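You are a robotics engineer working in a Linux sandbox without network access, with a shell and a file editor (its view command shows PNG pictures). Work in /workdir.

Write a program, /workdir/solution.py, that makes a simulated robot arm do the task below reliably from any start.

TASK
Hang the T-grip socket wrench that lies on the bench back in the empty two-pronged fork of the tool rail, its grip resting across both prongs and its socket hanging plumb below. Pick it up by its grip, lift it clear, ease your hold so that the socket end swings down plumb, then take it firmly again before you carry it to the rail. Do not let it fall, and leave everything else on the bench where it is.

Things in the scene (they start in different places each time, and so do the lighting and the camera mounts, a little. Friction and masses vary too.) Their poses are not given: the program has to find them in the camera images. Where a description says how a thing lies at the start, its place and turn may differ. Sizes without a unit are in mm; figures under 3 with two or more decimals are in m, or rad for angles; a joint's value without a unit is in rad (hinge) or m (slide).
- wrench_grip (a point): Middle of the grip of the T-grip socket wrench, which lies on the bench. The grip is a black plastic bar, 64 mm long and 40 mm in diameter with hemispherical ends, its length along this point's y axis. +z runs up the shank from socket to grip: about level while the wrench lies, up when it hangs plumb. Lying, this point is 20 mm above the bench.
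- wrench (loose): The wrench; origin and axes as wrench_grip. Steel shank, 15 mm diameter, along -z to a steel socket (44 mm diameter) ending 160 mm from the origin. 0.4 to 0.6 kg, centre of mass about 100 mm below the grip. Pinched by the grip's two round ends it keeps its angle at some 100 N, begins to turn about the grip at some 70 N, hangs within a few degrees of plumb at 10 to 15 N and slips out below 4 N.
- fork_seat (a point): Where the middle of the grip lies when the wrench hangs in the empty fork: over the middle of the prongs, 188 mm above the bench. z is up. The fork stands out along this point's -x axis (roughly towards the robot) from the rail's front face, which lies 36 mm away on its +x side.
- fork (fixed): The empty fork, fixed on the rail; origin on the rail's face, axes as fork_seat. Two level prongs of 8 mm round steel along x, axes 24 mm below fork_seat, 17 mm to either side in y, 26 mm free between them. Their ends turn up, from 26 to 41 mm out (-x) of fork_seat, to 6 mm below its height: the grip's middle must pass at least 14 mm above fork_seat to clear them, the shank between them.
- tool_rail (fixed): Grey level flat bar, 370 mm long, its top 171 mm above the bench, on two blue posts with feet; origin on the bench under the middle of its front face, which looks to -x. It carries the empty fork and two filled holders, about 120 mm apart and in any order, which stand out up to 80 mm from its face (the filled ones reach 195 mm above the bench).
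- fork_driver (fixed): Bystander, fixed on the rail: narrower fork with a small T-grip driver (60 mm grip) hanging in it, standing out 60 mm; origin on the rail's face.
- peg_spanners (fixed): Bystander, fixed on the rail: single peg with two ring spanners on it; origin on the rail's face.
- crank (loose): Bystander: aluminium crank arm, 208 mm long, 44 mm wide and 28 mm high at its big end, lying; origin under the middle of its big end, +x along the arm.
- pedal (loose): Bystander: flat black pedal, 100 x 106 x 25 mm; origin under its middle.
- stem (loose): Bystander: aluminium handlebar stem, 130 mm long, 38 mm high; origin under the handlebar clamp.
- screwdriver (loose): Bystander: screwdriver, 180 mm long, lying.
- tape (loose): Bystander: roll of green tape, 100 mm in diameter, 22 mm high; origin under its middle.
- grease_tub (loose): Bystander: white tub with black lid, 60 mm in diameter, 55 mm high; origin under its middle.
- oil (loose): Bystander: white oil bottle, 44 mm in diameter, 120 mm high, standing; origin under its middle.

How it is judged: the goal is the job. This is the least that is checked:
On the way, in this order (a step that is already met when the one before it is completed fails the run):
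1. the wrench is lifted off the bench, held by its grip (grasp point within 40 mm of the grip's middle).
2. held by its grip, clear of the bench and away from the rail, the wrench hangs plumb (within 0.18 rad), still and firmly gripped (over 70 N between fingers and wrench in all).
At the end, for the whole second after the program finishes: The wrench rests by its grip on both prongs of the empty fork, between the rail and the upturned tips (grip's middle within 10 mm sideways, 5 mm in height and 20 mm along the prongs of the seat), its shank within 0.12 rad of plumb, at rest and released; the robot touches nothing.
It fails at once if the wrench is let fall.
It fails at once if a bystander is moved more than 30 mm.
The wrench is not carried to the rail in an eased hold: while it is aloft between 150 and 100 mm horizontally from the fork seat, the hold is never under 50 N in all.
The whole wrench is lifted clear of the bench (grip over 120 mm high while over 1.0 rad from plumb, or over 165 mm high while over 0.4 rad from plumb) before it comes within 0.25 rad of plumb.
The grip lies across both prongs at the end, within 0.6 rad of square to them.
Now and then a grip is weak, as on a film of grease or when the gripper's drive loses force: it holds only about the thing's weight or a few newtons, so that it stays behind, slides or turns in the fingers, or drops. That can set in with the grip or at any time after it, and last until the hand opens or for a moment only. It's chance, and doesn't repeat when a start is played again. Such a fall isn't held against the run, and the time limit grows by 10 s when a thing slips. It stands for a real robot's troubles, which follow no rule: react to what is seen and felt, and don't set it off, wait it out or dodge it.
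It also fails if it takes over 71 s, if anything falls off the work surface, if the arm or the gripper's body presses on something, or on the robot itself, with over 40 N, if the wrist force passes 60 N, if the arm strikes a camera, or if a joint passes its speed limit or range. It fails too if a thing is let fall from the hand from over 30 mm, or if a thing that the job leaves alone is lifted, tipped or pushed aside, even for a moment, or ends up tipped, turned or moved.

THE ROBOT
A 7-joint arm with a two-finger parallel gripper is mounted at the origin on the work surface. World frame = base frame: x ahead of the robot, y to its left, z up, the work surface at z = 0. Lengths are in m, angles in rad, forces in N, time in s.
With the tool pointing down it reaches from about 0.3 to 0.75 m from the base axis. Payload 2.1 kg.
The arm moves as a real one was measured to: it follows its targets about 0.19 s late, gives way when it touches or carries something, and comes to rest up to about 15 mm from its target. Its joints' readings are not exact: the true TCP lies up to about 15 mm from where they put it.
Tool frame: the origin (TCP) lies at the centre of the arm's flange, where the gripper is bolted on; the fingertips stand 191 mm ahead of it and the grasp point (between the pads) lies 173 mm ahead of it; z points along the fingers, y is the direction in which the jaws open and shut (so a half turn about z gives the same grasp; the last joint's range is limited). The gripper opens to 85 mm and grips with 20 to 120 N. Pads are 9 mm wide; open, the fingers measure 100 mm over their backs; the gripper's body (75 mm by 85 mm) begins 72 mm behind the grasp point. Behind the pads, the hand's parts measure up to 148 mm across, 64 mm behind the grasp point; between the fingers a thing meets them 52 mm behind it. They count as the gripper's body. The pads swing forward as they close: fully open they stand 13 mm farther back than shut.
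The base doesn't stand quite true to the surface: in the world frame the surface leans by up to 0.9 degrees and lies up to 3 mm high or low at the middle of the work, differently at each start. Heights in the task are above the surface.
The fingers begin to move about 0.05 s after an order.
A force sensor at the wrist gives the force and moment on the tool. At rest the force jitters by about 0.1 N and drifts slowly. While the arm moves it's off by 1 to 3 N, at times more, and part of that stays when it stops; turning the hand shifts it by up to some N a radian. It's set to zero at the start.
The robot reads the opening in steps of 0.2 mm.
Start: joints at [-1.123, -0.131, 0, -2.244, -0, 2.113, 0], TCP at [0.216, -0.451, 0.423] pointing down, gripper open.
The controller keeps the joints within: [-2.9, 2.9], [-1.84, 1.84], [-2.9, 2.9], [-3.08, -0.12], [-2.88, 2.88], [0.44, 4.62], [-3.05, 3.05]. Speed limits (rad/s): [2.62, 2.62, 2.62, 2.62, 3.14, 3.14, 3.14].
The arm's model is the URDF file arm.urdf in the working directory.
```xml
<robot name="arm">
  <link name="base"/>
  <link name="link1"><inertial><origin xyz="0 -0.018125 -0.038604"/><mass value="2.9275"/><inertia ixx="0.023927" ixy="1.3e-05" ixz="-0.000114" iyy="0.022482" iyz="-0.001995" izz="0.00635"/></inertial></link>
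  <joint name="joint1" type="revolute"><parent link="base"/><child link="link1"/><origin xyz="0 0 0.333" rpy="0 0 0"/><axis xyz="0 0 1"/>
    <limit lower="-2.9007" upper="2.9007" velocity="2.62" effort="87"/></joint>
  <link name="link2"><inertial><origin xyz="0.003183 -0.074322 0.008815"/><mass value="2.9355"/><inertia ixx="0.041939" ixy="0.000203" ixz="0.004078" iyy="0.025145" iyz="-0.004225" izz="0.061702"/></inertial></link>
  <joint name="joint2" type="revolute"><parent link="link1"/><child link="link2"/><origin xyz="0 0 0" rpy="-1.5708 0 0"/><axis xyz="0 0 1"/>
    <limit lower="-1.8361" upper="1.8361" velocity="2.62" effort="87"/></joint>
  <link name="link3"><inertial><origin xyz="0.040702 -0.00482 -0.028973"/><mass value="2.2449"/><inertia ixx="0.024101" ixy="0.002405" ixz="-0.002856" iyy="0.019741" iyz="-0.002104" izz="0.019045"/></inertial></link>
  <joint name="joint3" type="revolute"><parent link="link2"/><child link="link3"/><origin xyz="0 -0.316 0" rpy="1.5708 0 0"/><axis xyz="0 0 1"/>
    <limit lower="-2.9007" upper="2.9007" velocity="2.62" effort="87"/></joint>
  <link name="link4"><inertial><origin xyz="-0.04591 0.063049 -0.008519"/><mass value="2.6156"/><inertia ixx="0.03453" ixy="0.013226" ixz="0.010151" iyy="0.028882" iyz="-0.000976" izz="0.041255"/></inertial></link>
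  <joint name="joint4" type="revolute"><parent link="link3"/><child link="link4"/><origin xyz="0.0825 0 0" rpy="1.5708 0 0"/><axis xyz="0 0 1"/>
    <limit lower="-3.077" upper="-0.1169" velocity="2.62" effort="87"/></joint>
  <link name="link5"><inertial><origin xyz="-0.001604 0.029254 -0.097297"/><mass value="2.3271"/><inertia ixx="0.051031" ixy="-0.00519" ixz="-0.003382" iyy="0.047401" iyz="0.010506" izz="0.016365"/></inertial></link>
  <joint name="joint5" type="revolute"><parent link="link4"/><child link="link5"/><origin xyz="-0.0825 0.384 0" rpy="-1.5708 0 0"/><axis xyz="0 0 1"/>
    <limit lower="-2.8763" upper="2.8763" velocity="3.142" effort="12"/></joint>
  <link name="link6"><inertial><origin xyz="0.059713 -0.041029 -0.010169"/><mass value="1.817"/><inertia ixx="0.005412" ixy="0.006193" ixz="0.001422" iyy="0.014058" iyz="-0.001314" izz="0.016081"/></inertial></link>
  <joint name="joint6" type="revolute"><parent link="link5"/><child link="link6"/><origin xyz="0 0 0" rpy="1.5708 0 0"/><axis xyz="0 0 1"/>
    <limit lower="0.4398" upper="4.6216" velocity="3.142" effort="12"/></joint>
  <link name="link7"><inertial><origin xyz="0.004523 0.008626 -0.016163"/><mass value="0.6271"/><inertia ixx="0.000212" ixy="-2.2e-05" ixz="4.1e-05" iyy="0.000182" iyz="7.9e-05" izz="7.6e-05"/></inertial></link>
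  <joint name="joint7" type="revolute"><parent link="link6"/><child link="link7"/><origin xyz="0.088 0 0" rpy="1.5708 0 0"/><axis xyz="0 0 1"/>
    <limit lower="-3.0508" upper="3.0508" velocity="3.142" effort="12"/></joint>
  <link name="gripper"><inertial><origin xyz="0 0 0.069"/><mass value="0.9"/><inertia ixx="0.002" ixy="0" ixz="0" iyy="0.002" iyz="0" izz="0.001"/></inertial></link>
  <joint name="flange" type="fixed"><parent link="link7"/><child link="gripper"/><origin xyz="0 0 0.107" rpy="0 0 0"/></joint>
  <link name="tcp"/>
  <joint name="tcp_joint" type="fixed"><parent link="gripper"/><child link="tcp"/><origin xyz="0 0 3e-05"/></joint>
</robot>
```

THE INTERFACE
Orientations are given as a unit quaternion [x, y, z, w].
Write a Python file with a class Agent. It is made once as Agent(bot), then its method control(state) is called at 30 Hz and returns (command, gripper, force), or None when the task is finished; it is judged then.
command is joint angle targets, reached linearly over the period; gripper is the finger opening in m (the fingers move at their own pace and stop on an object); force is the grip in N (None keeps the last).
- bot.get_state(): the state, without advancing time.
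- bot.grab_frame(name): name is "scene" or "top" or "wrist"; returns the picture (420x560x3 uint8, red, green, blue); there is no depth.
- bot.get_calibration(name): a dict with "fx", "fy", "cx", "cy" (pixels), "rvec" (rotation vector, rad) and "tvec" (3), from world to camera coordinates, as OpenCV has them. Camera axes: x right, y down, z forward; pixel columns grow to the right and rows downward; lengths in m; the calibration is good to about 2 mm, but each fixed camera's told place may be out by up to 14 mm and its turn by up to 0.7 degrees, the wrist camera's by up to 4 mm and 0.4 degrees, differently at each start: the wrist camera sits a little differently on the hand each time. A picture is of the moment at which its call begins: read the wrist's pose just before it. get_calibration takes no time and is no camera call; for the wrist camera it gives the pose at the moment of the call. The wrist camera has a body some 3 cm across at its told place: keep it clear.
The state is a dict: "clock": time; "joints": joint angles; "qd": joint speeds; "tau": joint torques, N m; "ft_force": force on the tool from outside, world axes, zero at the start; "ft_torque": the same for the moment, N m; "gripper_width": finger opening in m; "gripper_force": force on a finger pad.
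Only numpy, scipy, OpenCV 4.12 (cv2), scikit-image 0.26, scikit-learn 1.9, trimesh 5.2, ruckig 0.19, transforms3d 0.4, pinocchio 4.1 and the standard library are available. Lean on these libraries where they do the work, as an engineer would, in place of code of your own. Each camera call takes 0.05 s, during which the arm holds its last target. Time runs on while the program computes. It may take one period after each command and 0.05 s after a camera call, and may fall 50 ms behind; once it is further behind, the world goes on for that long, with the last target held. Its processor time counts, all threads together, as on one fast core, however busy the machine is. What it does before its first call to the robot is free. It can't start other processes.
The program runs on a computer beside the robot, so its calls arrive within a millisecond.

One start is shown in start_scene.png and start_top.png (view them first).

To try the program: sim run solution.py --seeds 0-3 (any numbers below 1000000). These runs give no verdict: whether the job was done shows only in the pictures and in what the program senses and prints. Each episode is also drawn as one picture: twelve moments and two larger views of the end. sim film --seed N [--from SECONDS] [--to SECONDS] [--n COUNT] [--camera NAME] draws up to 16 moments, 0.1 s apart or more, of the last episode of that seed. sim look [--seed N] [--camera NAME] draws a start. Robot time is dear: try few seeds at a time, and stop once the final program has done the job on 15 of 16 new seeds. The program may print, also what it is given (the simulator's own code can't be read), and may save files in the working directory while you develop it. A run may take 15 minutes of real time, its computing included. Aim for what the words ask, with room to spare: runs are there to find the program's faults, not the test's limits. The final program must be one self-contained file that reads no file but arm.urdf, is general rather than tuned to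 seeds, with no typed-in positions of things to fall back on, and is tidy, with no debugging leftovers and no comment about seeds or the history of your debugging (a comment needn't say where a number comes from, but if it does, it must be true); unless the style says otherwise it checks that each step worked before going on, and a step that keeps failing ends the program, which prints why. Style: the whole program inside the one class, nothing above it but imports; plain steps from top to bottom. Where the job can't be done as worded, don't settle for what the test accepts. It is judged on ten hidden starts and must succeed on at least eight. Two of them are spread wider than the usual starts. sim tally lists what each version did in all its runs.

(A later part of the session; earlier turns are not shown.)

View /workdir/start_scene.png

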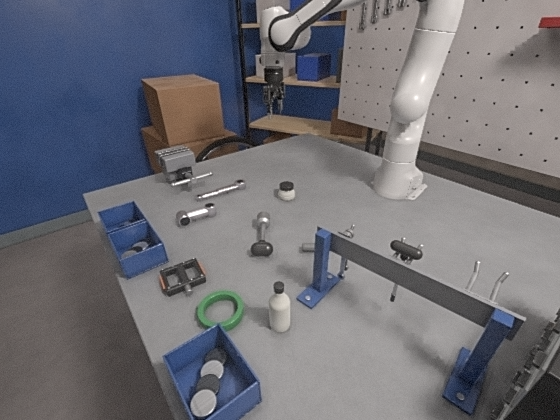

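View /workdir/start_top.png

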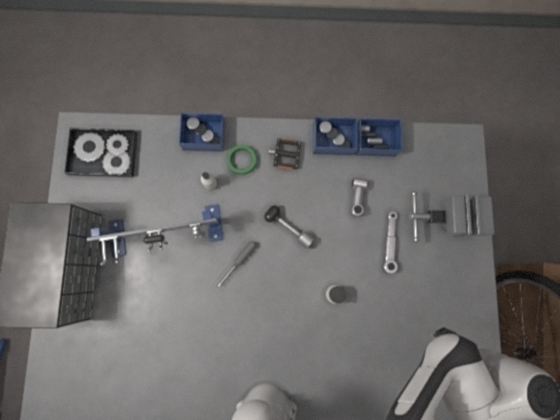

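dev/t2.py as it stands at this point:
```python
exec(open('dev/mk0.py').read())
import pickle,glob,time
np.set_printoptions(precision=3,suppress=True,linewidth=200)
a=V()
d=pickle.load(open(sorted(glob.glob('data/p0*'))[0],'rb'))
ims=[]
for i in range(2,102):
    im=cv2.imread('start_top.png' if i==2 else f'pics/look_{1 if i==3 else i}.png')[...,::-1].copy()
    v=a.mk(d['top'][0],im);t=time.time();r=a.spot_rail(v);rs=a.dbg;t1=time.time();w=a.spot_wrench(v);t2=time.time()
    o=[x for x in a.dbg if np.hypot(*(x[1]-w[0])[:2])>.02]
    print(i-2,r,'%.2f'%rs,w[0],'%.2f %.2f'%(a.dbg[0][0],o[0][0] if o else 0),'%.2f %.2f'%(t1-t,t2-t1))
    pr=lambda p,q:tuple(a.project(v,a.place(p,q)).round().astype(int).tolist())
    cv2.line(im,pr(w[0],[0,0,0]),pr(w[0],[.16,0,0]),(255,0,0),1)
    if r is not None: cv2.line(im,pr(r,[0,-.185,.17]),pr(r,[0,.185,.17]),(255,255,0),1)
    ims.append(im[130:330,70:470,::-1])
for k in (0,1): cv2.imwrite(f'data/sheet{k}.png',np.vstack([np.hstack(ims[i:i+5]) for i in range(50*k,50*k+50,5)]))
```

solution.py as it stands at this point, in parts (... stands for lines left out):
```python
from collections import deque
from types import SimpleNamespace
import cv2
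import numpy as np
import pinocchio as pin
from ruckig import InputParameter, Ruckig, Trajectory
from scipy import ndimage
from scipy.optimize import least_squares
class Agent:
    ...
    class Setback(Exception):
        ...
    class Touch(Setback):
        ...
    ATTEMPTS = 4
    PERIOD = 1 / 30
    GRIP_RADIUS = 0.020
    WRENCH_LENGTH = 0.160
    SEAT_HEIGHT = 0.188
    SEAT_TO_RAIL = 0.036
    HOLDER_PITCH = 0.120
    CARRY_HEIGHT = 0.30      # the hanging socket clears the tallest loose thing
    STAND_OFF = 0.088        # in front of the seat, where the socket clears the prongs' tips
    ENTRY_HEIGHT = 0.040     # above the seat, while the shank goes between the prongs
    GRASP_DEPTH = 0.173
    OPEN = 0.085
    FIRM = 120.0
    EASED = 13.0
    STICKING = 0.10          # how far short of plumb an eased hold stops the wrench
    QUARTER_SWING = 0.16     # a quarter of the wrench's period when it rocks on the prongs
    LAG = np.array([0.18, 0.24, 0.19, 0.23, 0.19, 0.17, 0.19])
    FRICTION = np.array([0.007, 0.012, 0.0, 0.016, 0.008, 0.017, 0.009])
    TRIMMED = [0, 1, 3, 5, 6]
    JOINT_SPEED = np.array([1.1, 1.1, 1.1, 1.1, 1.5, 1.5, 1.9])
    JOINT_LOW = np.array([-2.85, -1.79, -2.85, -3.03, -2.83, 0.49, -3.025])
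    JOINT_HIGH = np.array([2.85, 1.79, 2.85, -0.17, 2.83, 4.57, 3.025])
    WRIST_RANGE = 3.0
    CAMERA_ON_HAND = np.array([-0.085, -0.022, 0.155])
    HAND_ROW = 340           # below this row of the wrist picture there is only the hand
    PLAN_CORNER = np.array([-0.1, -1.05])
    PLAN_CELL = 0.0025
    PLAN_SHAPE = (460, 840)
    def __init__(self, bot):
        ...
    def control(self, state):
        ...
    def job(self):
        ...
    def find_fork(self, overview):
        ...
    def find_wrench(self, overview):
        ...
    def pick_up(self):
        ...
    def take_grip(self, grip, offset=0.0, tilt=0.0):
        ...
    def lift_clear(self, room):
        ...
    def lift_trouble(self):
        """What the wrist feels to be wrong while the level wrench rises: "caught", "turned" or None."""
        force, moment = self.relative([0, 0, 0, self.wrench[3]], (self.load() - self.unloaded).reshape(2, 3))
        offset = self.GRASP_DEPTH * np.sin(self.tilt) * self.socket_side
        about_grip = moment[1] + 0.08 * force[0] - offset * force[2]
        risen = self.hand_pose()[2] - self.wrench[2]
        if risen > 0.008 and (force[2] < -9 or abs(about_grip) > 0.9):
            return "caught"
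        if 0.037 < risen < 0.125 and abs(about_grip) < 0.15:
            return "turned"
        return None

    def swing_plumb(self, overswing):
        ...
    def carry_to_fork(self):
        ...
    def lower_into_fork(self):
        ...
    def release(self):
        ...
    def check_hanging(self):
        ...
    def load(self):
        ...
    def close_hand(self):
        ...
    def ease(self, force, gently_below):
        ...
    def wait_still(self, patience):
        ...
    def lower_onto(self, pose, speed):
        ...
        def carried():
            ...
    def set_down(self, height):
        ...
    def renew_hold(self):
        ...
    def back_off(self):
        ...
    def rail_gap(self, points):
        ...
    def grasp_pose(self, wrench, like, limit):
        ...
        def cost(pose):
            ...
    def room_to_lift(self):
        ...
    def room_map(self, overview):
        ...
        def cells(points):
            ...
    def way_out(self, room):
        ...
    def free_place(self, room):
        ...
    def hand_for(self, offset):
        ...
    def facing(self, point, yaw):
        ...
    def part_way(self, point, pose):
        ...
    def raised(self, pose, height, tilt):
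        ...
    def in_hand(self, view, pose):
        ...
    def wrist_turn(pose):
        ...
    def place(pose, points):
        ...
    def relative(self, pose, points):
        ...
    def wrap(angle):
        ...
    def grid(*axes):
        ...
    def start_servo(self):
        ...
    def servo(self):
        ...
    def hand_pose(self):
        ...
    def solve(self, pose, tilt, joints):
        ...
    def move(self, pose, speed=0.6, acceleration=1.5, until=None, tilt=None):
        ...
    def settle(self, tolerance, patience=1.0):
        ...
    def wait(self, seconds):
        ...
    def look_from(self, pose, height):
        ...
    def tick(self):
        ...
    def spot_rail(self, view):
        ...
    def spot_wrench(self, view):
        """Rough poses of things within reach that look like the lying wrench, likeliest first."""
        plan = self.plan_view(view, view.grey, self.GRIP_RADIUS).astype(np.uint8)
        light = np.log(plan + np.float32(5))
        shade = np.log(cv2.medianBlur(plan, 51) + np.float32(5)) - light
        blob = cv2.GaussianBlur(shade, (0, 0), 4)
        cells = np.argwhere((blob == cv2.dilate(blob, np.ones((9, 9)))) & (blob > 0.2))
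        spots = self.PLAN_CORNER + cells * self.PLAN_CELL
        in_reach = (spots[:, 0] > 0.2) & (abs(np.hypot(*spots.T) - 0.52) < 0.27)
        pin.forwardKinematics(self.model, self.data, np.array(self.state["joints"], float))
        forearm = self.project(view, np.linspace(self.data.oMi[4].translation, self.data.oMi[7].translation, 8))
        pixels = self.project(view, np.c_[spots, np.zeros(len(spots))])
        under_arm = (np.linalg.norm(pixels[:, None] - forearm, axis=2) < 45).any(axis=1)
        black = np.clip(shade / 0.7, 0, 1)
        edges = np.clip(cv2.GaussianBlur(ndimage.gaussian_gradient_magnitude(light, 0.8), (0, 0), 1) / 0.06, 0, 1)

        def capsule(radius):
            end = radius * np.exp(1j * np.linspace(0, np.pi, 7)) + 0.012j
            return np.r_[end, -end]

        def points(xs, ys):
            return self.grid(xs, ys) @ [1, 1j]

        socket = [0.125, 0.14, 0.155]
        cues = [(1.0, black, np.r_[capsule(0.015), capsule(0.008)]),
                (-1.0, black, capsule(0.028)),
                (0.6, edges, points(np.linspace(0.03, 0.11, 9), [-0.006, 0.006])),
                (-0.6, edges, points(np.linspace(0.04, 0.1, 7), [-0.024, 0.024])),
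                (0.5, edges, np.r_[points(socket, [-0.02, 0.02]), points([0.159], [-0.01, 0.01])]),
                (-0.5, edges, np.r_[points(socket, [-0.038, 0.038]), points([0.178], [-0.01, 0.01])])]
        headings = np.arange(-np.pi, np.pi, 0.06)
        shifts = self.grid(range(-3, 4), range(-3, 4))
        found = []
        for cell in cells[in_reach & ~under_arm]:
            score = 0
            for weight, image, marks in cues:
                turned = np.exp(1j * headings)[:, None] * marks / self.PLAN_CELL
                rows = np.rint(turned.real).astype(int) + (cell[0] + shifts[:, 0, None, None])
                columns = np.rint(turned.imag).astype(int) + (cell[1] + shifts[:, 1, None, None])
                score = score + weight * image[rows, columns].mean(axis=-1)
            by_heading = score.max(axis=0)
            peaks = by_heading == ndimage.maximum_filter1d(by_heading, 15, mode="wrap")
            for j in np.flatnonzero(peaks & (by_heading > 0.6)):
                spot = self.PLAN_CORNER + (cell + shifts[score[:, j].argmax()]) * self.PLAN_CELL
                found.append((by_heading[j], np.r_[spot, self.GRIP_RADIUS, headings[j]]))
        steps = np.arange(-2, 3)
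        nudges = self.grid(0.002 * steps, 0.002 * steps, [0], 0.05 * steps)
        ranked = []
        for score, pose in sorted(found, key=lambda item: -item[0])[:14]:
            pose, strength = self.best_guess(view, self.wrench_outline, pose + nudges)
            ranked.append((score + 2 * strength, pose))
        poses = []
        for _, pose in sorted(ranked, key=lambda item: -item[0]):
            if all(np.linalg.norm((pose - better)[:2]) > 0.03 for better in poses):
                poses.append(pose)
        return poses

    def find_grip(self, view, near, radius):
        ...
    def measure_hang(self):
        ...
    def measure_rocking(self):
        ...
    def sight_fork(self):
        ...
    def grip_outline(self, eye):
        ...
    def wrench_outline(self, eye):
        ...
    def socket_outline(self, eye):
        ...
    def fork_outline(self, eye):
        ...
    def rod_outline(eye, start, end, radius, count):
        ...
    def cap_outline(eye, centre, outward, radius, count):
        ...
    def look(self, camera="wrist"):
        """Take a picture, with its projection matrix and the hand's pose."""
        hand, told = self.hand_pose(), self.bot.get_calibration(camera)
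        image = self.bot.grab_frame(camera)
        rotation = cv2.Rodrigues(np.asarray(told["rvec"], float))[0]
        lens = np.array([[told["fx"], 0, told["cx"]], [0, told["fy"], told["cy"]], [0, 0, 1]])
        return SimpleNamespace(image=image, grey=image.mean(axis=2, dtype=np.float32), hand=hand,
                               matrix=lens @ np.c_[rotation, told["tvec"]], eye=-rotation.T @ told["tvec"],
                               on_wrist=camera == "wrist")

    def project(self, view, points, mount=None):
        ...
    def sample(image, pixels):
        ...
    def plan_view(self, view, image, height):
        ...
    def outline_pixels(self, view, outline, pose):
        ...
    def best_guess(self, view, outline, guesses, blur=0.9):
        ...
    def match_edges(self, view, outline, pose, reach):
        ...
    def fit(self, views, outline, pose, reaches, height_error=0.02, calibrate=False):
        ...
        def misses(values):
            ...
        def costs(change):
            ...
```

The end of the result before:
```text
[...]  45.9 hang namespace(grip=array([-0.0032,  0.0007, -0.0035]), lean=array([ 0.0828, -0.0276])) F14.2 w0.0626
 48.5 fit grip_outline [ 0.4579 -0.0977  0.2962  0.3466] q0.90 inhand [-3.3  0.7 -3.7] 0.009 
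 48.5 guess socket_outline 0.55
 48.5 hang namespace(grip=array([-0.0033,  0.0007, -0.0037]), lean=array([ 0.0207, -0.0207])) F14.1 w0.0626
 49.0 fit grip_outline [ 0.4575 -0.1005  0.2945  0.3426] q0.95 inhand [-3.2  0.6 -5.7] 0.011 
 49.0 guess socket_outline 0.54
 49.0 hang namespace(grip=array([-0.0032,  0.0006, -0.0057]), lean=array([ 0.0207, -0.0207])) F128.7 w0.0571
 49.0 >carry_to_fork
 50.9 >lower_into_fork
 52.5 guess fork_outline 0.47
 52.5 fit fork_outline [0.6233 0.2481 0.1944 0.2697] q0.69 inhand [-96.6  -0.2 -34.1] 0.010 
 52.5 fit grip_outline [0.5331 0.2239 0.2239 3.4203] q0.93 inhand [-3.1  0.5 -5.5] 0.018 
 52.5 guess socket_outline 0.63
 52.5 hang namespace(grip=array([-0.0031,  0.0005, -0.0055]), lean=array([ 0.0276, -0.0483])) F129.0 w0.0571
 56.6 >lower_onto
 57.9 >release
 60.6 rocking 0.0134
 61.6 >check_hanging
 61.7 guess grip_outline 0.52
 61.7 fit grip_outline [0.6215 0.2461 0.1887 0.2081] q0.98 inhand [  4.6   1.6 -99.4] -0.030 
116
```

```bash
cd /workdir && cat > dev/lift.py <<'E'
import pickle,numpy as np,sys,glob
np.set_printoptions(precision=3,suppress=True,linewidth=200)
f=sorted(glob.glob('data/r_*%s*.pkl'%sys.argv[1]))[-1]
log,sh,notes=pickle.load(open(f,'rb'))
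t0,t1,yaw=map(float,sys.argv[2:5])
L=[l for l in log if t0-0.7<l['clock']<t1]
z=np.r_[L[0]['ft_force'],L[0]['ft_torque']]
c,s=np.cos(yaw),np.sin(yaw);R=np.array([[c,s,0],[-s,c,0],[0,0,1]])
for l in L[18::int(sys.argv[5]) if len(sys.argv)>5 else 2]:
    F=R@(l['ft_force']-z[:3]);M=R@(l['ft_torque']-z[3:])
    print('%.2f gz %.3f hz %.3f'%(l['clock'],l['goal'][2],l['hand'][2]),l['hand'][:2],F.round(1),M.round(2),'about %.2f'%(M[1]+.08*F[0]),'pad %.0f w %.1f'%(l['gripper_force'],l['gripper_width']*1e3))
E
python dev/lift.py 1939 14.8 21.5 -1.518; python dev/lift.py 1939 35.2 37.5 -1.52
```

```text
14.77 gz 0.027 hz 0.030 [ 0.531 -0.388] [ 0.2  0.5 -1.5] [0.12 0.03 0.05] about 0.05 pad 128 w 57.7
14.83 gz 0.028 hz 0.030 [ 0.531 -0.388] [ 0.3  0.4 -1.5] [0.13 0.02 0.06] about 0.04 pad 128 w 57.7
14.90 gz 0.029 hz 0.030 [ 0.531 -0.388] [ 0.2  0.5 -1.5] [ 0.13 -0.01  0.06] about 0.01 pad 128 w 57.7
14.97 gz 0.032 hz 0.030 [ 0.531 -0.388] [ 0.3  0.3 -1.5] [0.13 0.   0.06] about 0.03 pad 128 w 57.7
15.03 gz 0.036 hz 0.030 [ 0.531 -0.388] [ 0.4  0.7 -1.5] [ 0.18 -0.05  0.08] about -0.02 pad 128 w 57.7
15.10 gz 0.042 hz 0.030 [ 0.531 -0.388] [ 0.8  0.8 -1.4] [ 0.18 -0.11  0.07] about -0.04 pad 128 w 57.7
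15.17 gz 0.049 hz 0.030 [ 0.53  -0.387] [ 0.7  0.9 -1.3] [ 0.18 -0.13  0.08] about -0.07 pad 128 w 57.7
15.23 gz 0.058 hz 0.030 [ 0.529 -0.386] [ 0.7  0.5 -1.6] [ 0.18 -0.13  0.06] about -0.07 pad 128 w 57.7
15.30 gz 0.068 hz 0.031 [ 0.528 -0.385] [ 0.5  0.4 -2.7] [ 0.15 -0.08  0.06] about -0.04 pad 128 w 57.7
15.37 gz 0.078 hz 0.035 [ 0.527 -0.385] [ 0.3  0.3 -4. ] [0.1  0.06 0.03] about 0.09 pad 128 w 57.7
15.43 gz 0.088 hz 0.040 [ 0.526 -0.384] [ 0.1 -0.4 -4.9] [0.05 0.29 0.  ] about 0.29 pad 128 w 57.7
15.50 gz 0.098 hz 0.048 [ 0.525 -0.384] [-0.2 -0.4 -5.8] [-0.    0.58 -0.02] about 0.56 pad 129 w 57.7
15.57 gz 0.108 hz 0.058 [ 0.526 -0.385] [-0.4 -0.3 -6.2] [-0.    0.56 -0.02] about 0.52 pad 129 w 57.7
15.63 gz 0.118 hz 0.070 [ 0.528 -0.386] [-0.4  2.2 -9.3] [0.59 1.06 0.1 ] about 1.02 pad 133 w 57.5
15.70 gz 0.118 hz 0.081 [ 0.529 -0.387] [ 0.5  2.4 -9.7] [0.61 0.93 0.13] about 0.97 pad 132 w 57.5
15.77 gz 0.116 hz 0.091 [ 0.53  -0.387] [  0.8   2.9 -10.8] [0.65 0.99 0.12] about 1.05 pad 132 w 57.5
15.83 gz 0.112 hz 0.098 [ 0.53  -0.385] [ -1.6   2.2 -12.8] [0.83 1.52 0.17] about 1.39 pad 131 w 57.5
15.90 gz 0.106 hz 0.099 [ 0.53  -0.383] [-1.5  2.1 -7.7] [0.49 1.47 0.07] about 1.34 pad 132 w 57.5
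15.97 gz 0.099 hz 0.096 [ 0.528 -0.381] [-0.2  3.4 -7.1] [1.09 0.9  0.23] about 0.89 pad 132 w 57.5
16.03 gz 0.092 hz 0.091 [ 0.525 -0.379] [ 0.3  0.3 -4.3] [0.11 0.45 0.  ] about 0.47 pad 132 w 57.5
16.10 gz 0.086 hz 0.086 [ 0.521 -0.379] [-0.5 -0.6 -3.5] [0.02 0.24 0.  ] about 0.20 pad 132 w 57.5
16.17 gz 0.079 hz 0.080 [ 0.519 -0.379] [-0.3  0.3 -2.2] [0.07 0.17 0.01] about 0.14 pad 133 w 57.5
16.23 gz 0.072 hz 0.076 [ 0.518 -0.381] [-0.  -0.  -0.5] [0.05 0.06 0.02] about 0.06 pad 133 w 57.5
16.30 gz 0.066 hz 0.071 [ 0.518 -0.382] [-0.5 -0.6  0.5] [-0.   -0.03 -0.01] about -0.06 pad 133 w 57.5
16.37 gz 0.059 hz 0.067 [ 0.518 -0.382] [-0.7 -0.1  1.6] [-0.09 -0.12 -0.04] about -0.18 pad 133 w 57.5
16.43 gz 0.052 hz 0.063 [ 0.518 -0.383] [-1.  -0.6  2.1] [-0.12 -0.18 -0.07] about -0.26 pad 133 w 57.5
16.50 gz 0.046 hz 0.059 [ 0.519 -0.383] [-1.3 -0.6  3.4] [-0.16 -0.28 -0.09] about -0.39 pad 133 w 57.5
16.57 gz 0.040 hz 0.055 [ 0.519 -0.384] [-0.6 -0.9  4. ] [-0.17 -0.32 -0.09] about -0.38 pad 133 w 57.5
16.63 gz 0.036 hz 0.050 [ 0.52  -0.384] [-1.3 -1.   4.3] [-0.25 -0.37 -0.11] about -0.48 pad 133 w 57.5
16.70 gz 0.035 hz 0.046 [ 0.521 -0.385] [-1.4 -1.1  4.7] [-0.32 -0.51 -0.15] about -0.62 pad 133 w 57.5
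16.77 gz 0.034 hz 0.042 [ 0.523 -0.386] [-1.5 -1.5  4.6] [-0.33 -0.54 -0.17] about -0.66 pad 133 w 57.5
16.83 gz 0.034 hz 0.039 [ 0.524 -0.387] [-0.6 -1.2  3.9] [-0.35 -0.57 -0.17] about -0.62 pad 133 w 57.5
16.90 gz 0.034 hz 0.038 [ 0.525 -0.387] [-0.9 -1.4  4. ] [-0.38 -0.58 -0.18] about -0.65 pad 133 w 57.5
16.97 gz 0.034 hz 0.038 [ 0.526 -0.388] [-0.5 -1.4  4.2] [-0.43 -0.72 -0.21] about -0.76 pad 133 w 57.5
17.03 gz 0.034 hz 0.038 [ 0.527 -0.388] [ 0.8 -1.7  4. ] [-0.44 -1.   -0.22] about -0.94 pad 133 w 57.5
17.10 gz 0.034 hz 0.038 [ 0.528 -0.388] [ 0.9 -1.6  4.4] [-0.44 -1.06 -0.22] about -0.98 pad 133 w 57.5
17.17 gz 0.034 hz 0.038 [ 0.529 -0.387] [ 1.4 -1.6  4.1] [-0.39 -1.15 -0.19] about -1.04 pad 133 w 57.5
17.23 gz 0.034 hz 0.038 [ 0.531 -0.385] [ 1.9 -1.5  4.2] [-0.33 -1.2  -0.16] about -1.05 pad 133 w 57.5
17.30 gz 0.034 hz 0.038 [ 0.533 -0.382] [ 2.3 -0.9  3.6] [-0.25 -1.27 -0.13] about -1.08 pad 133 w 57.5
17.37 gz 0.034 hz 0.038 [ 0.535 -0.378] [ 1.9 -0.5  3.5] [-0.18 -1.3  -0.09] about -1.15 pad 133 w 57.5
17.43 gz 0.034 hz 0.038 [ 0.536 -0.373] [2.  0.  3.9] [-0.12 -1.29 -0.07] about -1.13 pad 133 w 57.5
17.50 gz 0.034 hz 0.037 [ 0.537 -0.368] [ 2.8 -0.6  3.5] [-0.08 -1.29 -0.06] about -1.06 pad 133 w 57.5
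17.57 gz 0.034 hz 0.037 [ 0.538 -0.362] [ 2.  -0.4  3.7] [-0.05 -1.28 -0.05] about -1.12 pad 133 w 57.5
17.63 gz 0.034 hz 0.037 [ 0.539 -0.356] [ 1.9 -0.2  3.9] [-0.02 -1.27 -0.03] about -1.12 pad 133 w 57.5
17.70 gz 0.034 hz 0.037 [ 0.539 -0.35 ] [ 1.4 -0.   3.5] [-0.01 -1.26 -0.03] about -1.15 pad 133 w 57.5
17.77 gz 0.034 hz 0.038 [ 0.539 -0.345] [1.2 0.3 3.3] [ 0.02 -1.24 -0.01] about -1.14 pad 133 w 57.5
17.83 gz 0.034 hz 0.038 [ 0.539 -0.339] [1.5 0.3 3. ] [ 0.03 -1.24 -0.01] about -1.11 pad 133 w 57.5
17.90 gz 0.034 hz 0.038 [ 0.538 -0.334] [ 1.8 -0.7  3.3] [ 0.04 -1.23  0.01] about -1.09 pad 133 w 57.5
17.97 gz 0.034 hz 0.038 [ 0.538 -0.329] [2.2 0.3 3.3] [ 0.04 -1.21 -0.  ] about -1.03 pad 133 w 57.5
18.03 gz 0.034 hz 0.038 [ 0.538 -0.323] [1.6 0.2 3.3] [ 0.04 -1.19  0.02] about -1.06 pad 133 w 57.5
18.10 gz 0.034 hz 0.039 [ 0.537 -0.318] [1.5 0.1 3.4] [ 0.06 -1.15  0.01] about -1.03 pad 133 w 57.5
18.17 gz 0.034 hz 0.039 [ 0.536 -0.314] [1.4 0.3 3.4] [ 0.07 -1.12  0.01] about -1.01 pad 133 w 57.5
18.23 gz 0.034 hz 0.039 [ 0.536 -0.311] [1.6 0.5 3. ] [ 0.11 -1.09  0.04] about -0.96 pad 133 w 57.5
18.30 gz 0.034 hz 0.039 [ 0.535 -0.31 ] [1.4 0.8 3.1] [ 0.19 -1.07  0.07] about -0.96 pad 133 w 57.5
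18.37 gz 0.034 hz 0.040 [ 0.535 -0.309] [1.2 1.1 3.2] [ 0.34 -0.98  0.16] about -0.88 pad 132 w 57.5
18.43 gz 0.034 hz 0.040 [ 0.534 -0.309] [1.5 1.3 2.8] [ 0.38 -0.97  0.18] about -0.85 pad 132 w 57.5
18.50 gz 0.034 hz 0.040 [ 0.533 -0.309] [1.1 1.3 3.3] [ 0.4  -0.96  0.18] about -0.87 pad 132 w 57.5
18.57 gz 0.034 hz 0.039 [ 0.533 -0.308] [1.4 1.4 3.3] [ 0.37 -1.03  0.17] about -0.92 pad 132 w 57.5
18.63 gz 0.034 hz 0.039 [ 0.532 -0.307] [1.9 1.2 3.2] [ 0.31 -1.16  0.14] about -1.01 pad 133 w 57.5
18.70 gz 0.034 hz 0.038 [ 0.531 -0.306] [2.3 0.9 3.4] [ 0.22 -1.27  0.11] about -1.09 pad 133 w 57.5
18.77 gz 0.034 hz 0.037 [ 0.531 -0.304] [2.8 0.4 3.5] [ 0.14 -1.35  0.06] about -1.13 pad 133 w 57.5
18.83 gz 0.034 hz 0.037 [ 0.53 -0.3 ] [2.4 0.5 3.6] [ 0.07 -1.37  0.04] about -1.18 pad 133 w 57.5
18.90 gz 0.034 hz 0.037 [ 0.529 -0.295] [2.4 0.1 3.7] [ 0.04 -1.38  0.02] about -1.19 pad 133 w 57.5
18.97 gz 0.034 hz 0.036 [ 0.529 -0.29 ] [2.2 0.2 3.9] [ 0.02 -1.36  0.  ] about -1.19 pad 133 w 57.5
19.03 gz 0.034 hz 0.036 [ 0.529 -0.284] [ 2.6 -0.3  4.2] [ 0.01 -1.35  0.  ] about -1.14 pad 133 w 57.5
19.10 gz 0.034 hz 0.036 [ 0.529 -0.277] [ 2.3 -0.4  4.4] [ 0.03 -1.33  0.  ] about -1.14 pad 133 w 57.5
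19.17 gz 0.034 hz 0.036 [ 0.528 -0.271] [ 2.  -0.3  4. ] [ 0.03 -1.33  0.  ] about -1.16 pad 133 w 57.5
19.23 gz 0.034 hz 0.036 [ 0.528 -0.266] [1.3 0.3 3.5] [ 0.04 -1.32  0.02] about -1.22 pad 133 w 57.5
19.30 gz 0.034 hz 0.036 [ 0.528 -0.26 ] [2.  0.3 4. ] [ 0.05 -1.32  0.02] about -1.15 pad 133 w 57.5
19.37 gz 0.034 hz 0.036 [ 0.527 -0.254] [1.8 0.5 4.1] [ 0.06 -1.33  0.01] about -1.19 pad 133 w 57.5
19.43 gz 0.034 hz 0.036 [ 0.527 -0.249] [ 2.  -0.   4.4] [ 0.05 -1.33  0.01] about -1.17 pad 133 w 57.5
19.50 gz 0.034 hz 0.036 [ 0.526 -0.244] [1.9 0.3 3.7] [ 0.05 -1.34  0.02] about -1.19 pad 133 w 57.5
19.57 gz 0.034 hz 0.036 [ 0.525 -0.238] [1.9 0.1 3.3] [ 0.05 -1.32  0.02] about -1.17 pad 133 w 57.5
19.63 gz 0.034 hz 0.036 [ 0.525 -0.234] [ 1.5 -0.4  4.4] [ 0.05 -1.29  0.02] about -1.18 pad 133 w 57.5
19.70 gz 0.034 hz 0.036 [ 0.524 -0.23 ] [0.7 0.1 4.2] [ 0.07 -1.26  0.02] about -1.20 pad 133 w 57.5
19.77 gz 0.034 hz 0.036 [ 0.524 -0.227] [1.6 0.2 3.9] [ 0.09 -1.24  0.04] about -1.12 pad 133 w 57.5
19.83 gz 0.034 hz 0.036 [ 0.523 -0.226] [1.4 0.2 4. ] [ 0.16 -1.25  0.07] about -1.14 pad 133 w 57.5
19.90 gz 0.034 hz 0.037 [ 0.523 -0.225] [1.4 0.8 3.9] [ 0.3  -1.15  0.15] about -1.04 pad 133 w 57.5
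19.97 gz 0.034 hz 0.037 [ 0.523 -0.225] [1.8 0.5 4. ] [ 0.26 -1.25  0.12] about -1.11 pad 133 w 57.5
20.03 gz 0.034 hz 0.037 [ 0.523 -0.225] [1.6 0.6 3.7] [ 0.22 -1.23  0.11] about -1.11 pad 133 w 57.5
20.10 gz 0.034 hz 0.037 [ 0.523 -0.225] [1.9 0.8 3.7] [ 0.29 -1.27  0.13] about -1.12 pad 133 w 57.5
20.17 gz 0.034 hz 0.037 [ 0.523 -0.225] [1.5 1.3 3.7] [ 0.42 -1.14  0.19] about -1.03 pad 133 w 57.5
20.23 gz 0.034 hz 0.036 [ 0.522 -0.225] [1.6 1.8 4. ] [ 0.49 -1.15  0.21] about -1.02 pad 133 w 57.5
20.30 gz 0.034 hz 0.036 [ 0.52  -0.224] [2.  1.7 4.4] [ 0.49 -1.17  0.22] about -1.01 pad 133 w 57.5
20.37 gz 0.034 hz 0.036 [ 0.517 -0.222] [1.8 2.1 4.4] [ 0.47 -1.19  0.21] about -1.04 pad 133 w 57.5
20.43 gz 0.034 hz 0.035 [ 0.514 -0.22 ] [1.1 1.  4.2] [ 0.39 -1.18  0.17] about -1.09 pad 133 w 57.5
20.50 gz 0.034 hz 0.035 [ 0.509 -0.217] [1.1 0.9 4.2] [ 0.44 -1.16  0.21] about -1.08 pad 133 w 57.5
20.57 gz 0.034 hz 0.035 [ 0.505 -0.215] [1.3 1.3 4.2] [ 0.44 -1.16  0.2 ] about -1.05 pad 133 w 57.5
20.63 gz 0.034 hz 0.035 [ 0.5   -0.212] [1.4 1.9 4.3] [ 0.43 -1.15  0.2 ] about -1.04 pad 133 w 57.5
20.70 gz 0.034 hz 0.035 [ 0.495 -0.209] [1.4 1.6 4.1] [ 0.43 -1.14  0.19] about -1.02 pad 133 w 57.5
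20.77 gz 0.034 hz 0.035 [ 0.49  -0.207] [1.2 1.2 4.1] [ 0.43 -1.13  0.2 ] about -1.04 pad 133 w 57.5
20.83 gz 0.034 hz 0.035 [ 0.486 -0.204] [1.4 1.8 4.2] [ 0.43 -1.12  0.2 ] about -1.02 pad 133 w 57.5
20.90 gz 0.034 hz 0.035 [ 0.481 -0.201] [1.1 1.7 4.1] [ 0.42 -1.11  0.19] about -1.03 pad 133 w 57.5
20.97 gz 0.034 hz 0.035 [ 0.476 -0.199] [1.6 1.4 4.2] [ 0.43 -1.11  0.2 ] about -0.99 pad 133 w 57.5
21.03 gz 0.034 hz 0.035 [ 0.471 -0.196] [1.2 0.9 3.8] [ 0.42 -1.12  0.2 ] about -1.02 pad 133 w 57.5
21.10 gz 0.034 hz 0.035 [ 0.466 -0.193] [0.9 0.7 3.9] [ 0.41 -1.11  0.19] about -1.04 pad 133 w 57.5
21.17 gz 0.034 hz 0.035 [ 0.462 -0.191] [1.3 1.2 4.1] [ 0.38 -1.08  0.2 ] about -0.98 pad 133 w 57.5
21.23 gz 0.034 hz 0.035 [ 0.458 -0.189] [1.  1.1 4.2] [ 0.37 -1.07  0.2 ] about -0.99 pad 133 w 57.5
21.30 gz 0.034 hz 0.035 [ 0.455 -0.188] [0.7 0.9 3.8] [ 0.36 -1.04  0.19] about -0.98 pad 133 w 57.5
21.37 gz 0.034 hz 0.036 [ 0.453 -0.187] [0.7 0.6 3.9] [ 0.39 -1.02  0.18] about -0.96 pad 132 w 57.5
21.43 gz 0.032 hz 0.036 [ 0.452 -0.186] [1.  1.5 4.2] [ 0.44 -1.02  0.21] about -0.95 pad 132 w 57.5
35.17 gz 0.026 hz 0.026 [ 0.449 -0.184] [-0.   0.6 -1.1] [ 0.19 -0.02  0.09] about -0.02 pad 128 w 57.9
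35.23 gz 0.026 hz 0.026 [ 0.449 -0.184] [-0.   0.6 -1. ] [ 0.18 -0.02  0.08] about -0.02 pad 128 w 57.9
35.30 gz 0.026 hz 0.026 [ 0.449 -0.184] [-0.   0.6 -1.1] [ 0.19 -0.02  0.07] about -0.02 pad 128 w 57.9
35.37 gz 0.028 hz 0.026 [ 0.449 -0.184] [ 0.1  0.7 -1. ] [ 0.17 -0.02  0.08] about -0.02 pad 128 w 57.9
35.43 gz 0.030 hz 0.026 [ 0.449 -0.184] [ 0.1  0.1 -0.9] [0.08 0.04 0.05] about 0.05 pad 128 w 57.9
35.50 gz 0.035 hz 0.026 [ 0.449 -0.184] [-0.5  0.1 -1.1] [-0.01  0.11  0.  ] about 0.07 pad 128 w 57.9
35.57 gz 0.040 hz 0.026 [ 0.449 -0.184] [ 0.1  0.7 -0.9] [ 0.17 -0.    0.08] about 0.00 pad 128 w 57.9
35.63 gz 0.048 hz 0.027 [ 0.449 -0.184] [ 0.5  0.7 -1.5] [ 0.23 -0.12  0.08] about -0.08 pad 128 w 57.9
35.70 gz 0.057 hz 0.027 [ 0.448 -0.184] [ 0.2  0.6 -2.1] [ 0.2  -0.09  0.08] about -0.07 pad 128 w 57.9
35.77 gz 0.066 hz 0.029 [ 0.446 -0.183] [ 0.3  0.8 -2.7] [ 0.17 -0.    0.07] about 0.02 pad 128 w 57.9
35.83 gz 0.076 hz 0.032 [ 0.444 -0.182] [ 0.4  0.6 -4. ] [0.1  0.13 0.04] about 0.16 pad 128 w 57.9
35.90 gz 0.086 hz 0.037 [ 0.443 -0.182] [ 0.2  0.4 -5.2] [ 0.04  0.31 -0.  ] about 0.33 pad 128 w 57.9
35.97 gz 0.096 hz 0.045 [ 0.443 -0.182] [-0.4 -0.2 -7.2] [-0.05  0.6  -0.03] about 0.57 pad 129 w 57.9
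36.03 gz 0.106 hz 0.055 [ 0.445 -0.183] [-0.4 -0.4 -6.1] [-0.03  0.54 -0.02] about 0.51 pad 129 w 57.9
36.10 gz 0.116 hz 0.067 [ 0.448 -0.184] [ 0.6 -0.2 -5.1] [0.08 0.41 0.01] about 0.46 pad 129 w 57.9
36.17 gz 0.126 hz 0.080 [ 0.451 -0.185] [ 1.   0.4 -4.7] [0.11 0.4  0.02] about 0.48 pad 129 w 57.9
36.23 gz 0.136 hz 0.093 [ 0.453 -0.186] [ 0.5  0.5 -3.7] [0.11 0.41 0.02] about 0.45 pad 129 w 57.9
36.30 gz 0.146 hz 0.105 [ 0.454 -0.186] [ 0.7  0.2 -4. ] [0.05 0.42 0.02] about 0.48 pad 129 w 57.9
36.37 gz 0.156 hz 0.116 [ 0.454 -0.186] [ 0.1  0.5 -4.2] [0.04 0.43 0.  ] about 0.44 pad 129 w 57.9
36.43 gz 0.166 hz 0.126 [ 0.453 -0.186] [ 0.7  0.  -4.8] [ 0.03  0.44 -0.01] about 0.50 pad 129 w 57.9
36.50 gz 0.176 hz 0.136 [ 0.452 -0.186] [ 0.  -0.2 -5.3] [ 0.01  0.46 -0.01] about 0.47 pad 129 w 57.9
36.57 gz 0.186 hz 0.146 [ 0.452 -0.186] [ 0.2 -0.3 -5. ] [0.02 0.45 0.01] about 0.47 pad 129 w 57.9
36.63 gz 0.196 hz 0.156 [ 0.451 -0.185] [ 0.1 -0.7 -4.9] [0.01 0.46 0.  ] about 0.47 pad 129 w 57.9
36.70 gz 0.206 hz 0.166 [ 0.451 -0.185] [-0.1 -0.1 -5.4] [ 0.03  0.46 -0.01] about 0.46 pad 129 w 57.9
36.77 gz 0.216 hz 0.176 [ 0.451 -0.185] [ 0.3 -0.1 -4.9] [0.02 0.46 0.  ] about 0.48 pad 129 w 57.9
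36.83 gz 0.226 hz 0.186 [ 0.45  -0.185] [-0.2 -0.3 -5.6] [0.03 0.45 0.01] about 0.44 pad 129 w 57.9
36.90 gz 0.236 hz 0.196 [ 0.45  -0.185] [-0.1 -0.3 -4.9] [0.02 0.45 0.  ] about 0.45 pad 129 w 57.9
36.97 gz 0.246 hz 0.206 [ 0.45  -0.185] [ 0.2 -0.1 -5. ] [0.02 0.46 0.01] about 0.47 pad 129 w 57.9
37.03 gz 0.256 hz 0.217 [ 0.45  -0.185] [ 0.  -0.1 -4.4] [ 0.02  0.45 -0.  ] about 0.45 pad 129 w 57.9
37.10 gz 0.266 hz 0.227 [ 0.45  -0.185] [ 0.3 -0.  -4.7] [0.03 0.45 0.01] about 0.47 pad 129 w 57.9
37.17 gz 0.275 hz 0.237 [ 0.449 -0.185] [ 0.3 -0.3 -5.1] [ 0.02  0.46 -0.01] about 0.49 pad 129 w 57.9
37.23 gz 0.283 hz 0.247 [ 0.449 -0.184] [ 0.6 -0.7 -4.7] [0.02 0.45 0.01] about 0.50 pad 129 w 57.9
37.30 gz 0.290 hz 0.258 [ 0.449 -0.184] [ 0.1 -0.3 -4.9] [0.03 0.46 0.  ] about 0.46 pad 129 w 57.9
37.37 gz 0.294 hz 0.267 [ 0.448 -0.184] [ 0.   0.  -4.5] [0.03 0.45 0.01] about 0.45 pad 129 w 57.9
37.43 gz 0.298 hz 0.276 [ 0.448 -0.184] [-0.4 -0.  -4.6] [0.01 0.45 0.  ] about 0.42 pad 129 w 57.9
```

```bash
cd /workdir && cat > /tmp/e.py <<'E'
exec(open('dev/ed.py').read())
rep("(force[2] < -9 or abs(about_grip) > 0.9)","(force[2] < -9 or about_grip > 0.9)")
rep("""        pin.forwardKinematics(self.model, self.data, np.array(self.state["joints"], float))
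""","""        pin.forwardKinematics(self.model, self.data, view.joints)
""")
rep("""        hand, told = self.hand_pose(), self.bot.get_calibration(camera)
""","""        hand, told = self.hand_pose(), self.bot.get_calibration(camera)
        joints = np.array(self.state["joints"], float)
""")
rep("""hand=hand,
                               matrix""","""hand=hand, joints=joints,
                               matrix""")
save()
E
python /tmp/e.py
cat > dev/t5.py <<'E'
import pickle,glob,time,sys
src=open('solution.py').read().replace("        poses = []\n        for _, pose in sorted(ranked","        self.dbg=sorted(ranked,key=lambda i:-i[0])\n        poses = []\n        for _, pose in sorted(ranked")
exec(src)
np.set_printoptions(precision=3,suppress=True,linewidth=200)
d=pickle.load(open(sorted(glob.glob('data/p0*'))[0],'rb'))
class B:
    def get_state(s): return dict(joints=[-1.123,-0.131,0,-2.244,0,2.113,0],clock=0)
    def get_calibration(s,n): return d['top'][0]
    def grab_frame(s,n): return s.im
b=B();a=Agent(b);a.state=b.get_state();R=[]
for i in range(2,102):
    b.im=cv2.imread('start_top.png' if i==2 else f'pics/look_{1 if i==3 else i}.png')[...,::-1].copy()
    v=a.look('top');r=a.spot_rail(v);t1=time.process_time();w=a.spot_wrench(v);t2=time.process_time()
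    o=[x for x in a.dbg if np.hypot(*(x[1]-w[0])[:2])>.03]
    R.append(np.r_[i-2,w[0],a.dbg[0][0],o[0][0] if o else 0,r,t2-t1,o[0][1][:2] if o else [0,0]])
R=np.array(R);np.save('data/R.npy',R)
print(R.min(0));print(R.max(0))
print(R[np.argsort(R[:,5])[:12]]);print(R[np.argsort(R[:,5]-R[:,6])[:8]]);print(np.sort(R[:,6])[::10])
E
python dev/t5.py
```

```text
[ 0.     0.392 -0.457  0.02  -3.242  1.491  1.081  0.448  0.094  0.    -0.06   0.132  0.198 -0.639]
[99.     0.715  0.157  0.02   3.088  2.704  1.847  0.705  0.394  0.     0.4    0.318  0.751  0.634]
[[23.     0.582  0.157  0.02   1.298  1.491  1.447  0.587  0.299  0.     0.02   0.176  0.489 -0.449]
 [27.     0.623 -0.28   0.02  -2.122  1.67   1.483  0.507  0.141  0.     0.08   0.16   0.506 -0.015]
 [87.     0.54  -0.169  0.02  -0.882  1.758  1.383  0.575  0.282  0.     0.16   0.162  0.213 -0.595]
 [42.     0.667 -0.154  0.02  -2.162  1.795  1.434  0.531  0.312  0.     0.22   0.154  0.303 -0.198]
 [71.     0.546 -0.216  0.02  -1.822  1.836  1.227  0.611  0.287  0.     0.22   0.152  0.581  0.413]
 [36.     0.452 -0.035  0.02  -1.812  1.902  1.398  0.463  0.328  0.     0.14   0.16   0.29  -0.17 ]
 [74.     0.462 -0.131  0.02   2.518  1.916  1.744  0.473  0.191  0.     0.24   0.164  0.481 -0.627]
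 [28.     0.481 -0.373  0.02   2.608  1.926  1.547  0.481  0.191  0.    -0.04   0.197  0.296 -0.189]
 [38.     0.431 -0.163  0.02  -0.622  1.981  1.626  0.496  0.297  0.     0.22   0.18   0.355 -0.193]
 [50.     0.457 -0.288  0.02  -1.102  1.991  1.543  0.626  0.176  0.     0.36   0.291  0.318 -0.223]
 [ 0.     0.58   0.015  0.02  -2.242  1.992  1.347  0.521  0.394  0.     0.12   0.212  0.485 -0.096]
 [79.     0.567 -0.324  0.02   0.808  2.029  1.284  0.506  0.171  0.    -0.04   0.142  0.303 -0.16 ]]
[[23.     0.582  0.157  0.02   1.298  1.491  1.447  0.587  0.299  0.     0.02   0.176  0.489 -0.449]
 [74.     0.462 -0.131  0.02   2.518  1.916  1.744  0.473  0.191  0.     0.24   0.164  0.481 -0.627]
 [27.     0.623 -0.28   0.02  -2.122  1.67   1.483  0.507  0.141  0.     0.08   0.16   0.506 -0.015]
 [52.     0.576 -0.263  0.02   0.578  2.045  1.847  0.473  0.281  0.    -0.02   0.212  0.443 -0.044]
 [38.     0.431 -0.163  0.02  -0.622  1.981  1.626  0.496  0.297  0.     0.22   0.18   0.355 -0.193]
 [42.     0.667 -0.154  0.02  -2.162  1.795  1.434  0.531  0.312  0.     0.22   0.154  0.303 -0.198]
 [87.     0.54  -0.169  0.02  -0.882  1.758  1.383  0.575  0.282  0.     0.16   0.162  0.213 -0.595]
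 [28.     0.481 -0.373  0.02   2.608  1.926  1.547  0.481  0.191  0.    -0.04   0.197  0.296 -0.189]]
[1.081 1.259 1.318 1.344 1.382 1.424 1.463 1.497 1.562 1.647]
```

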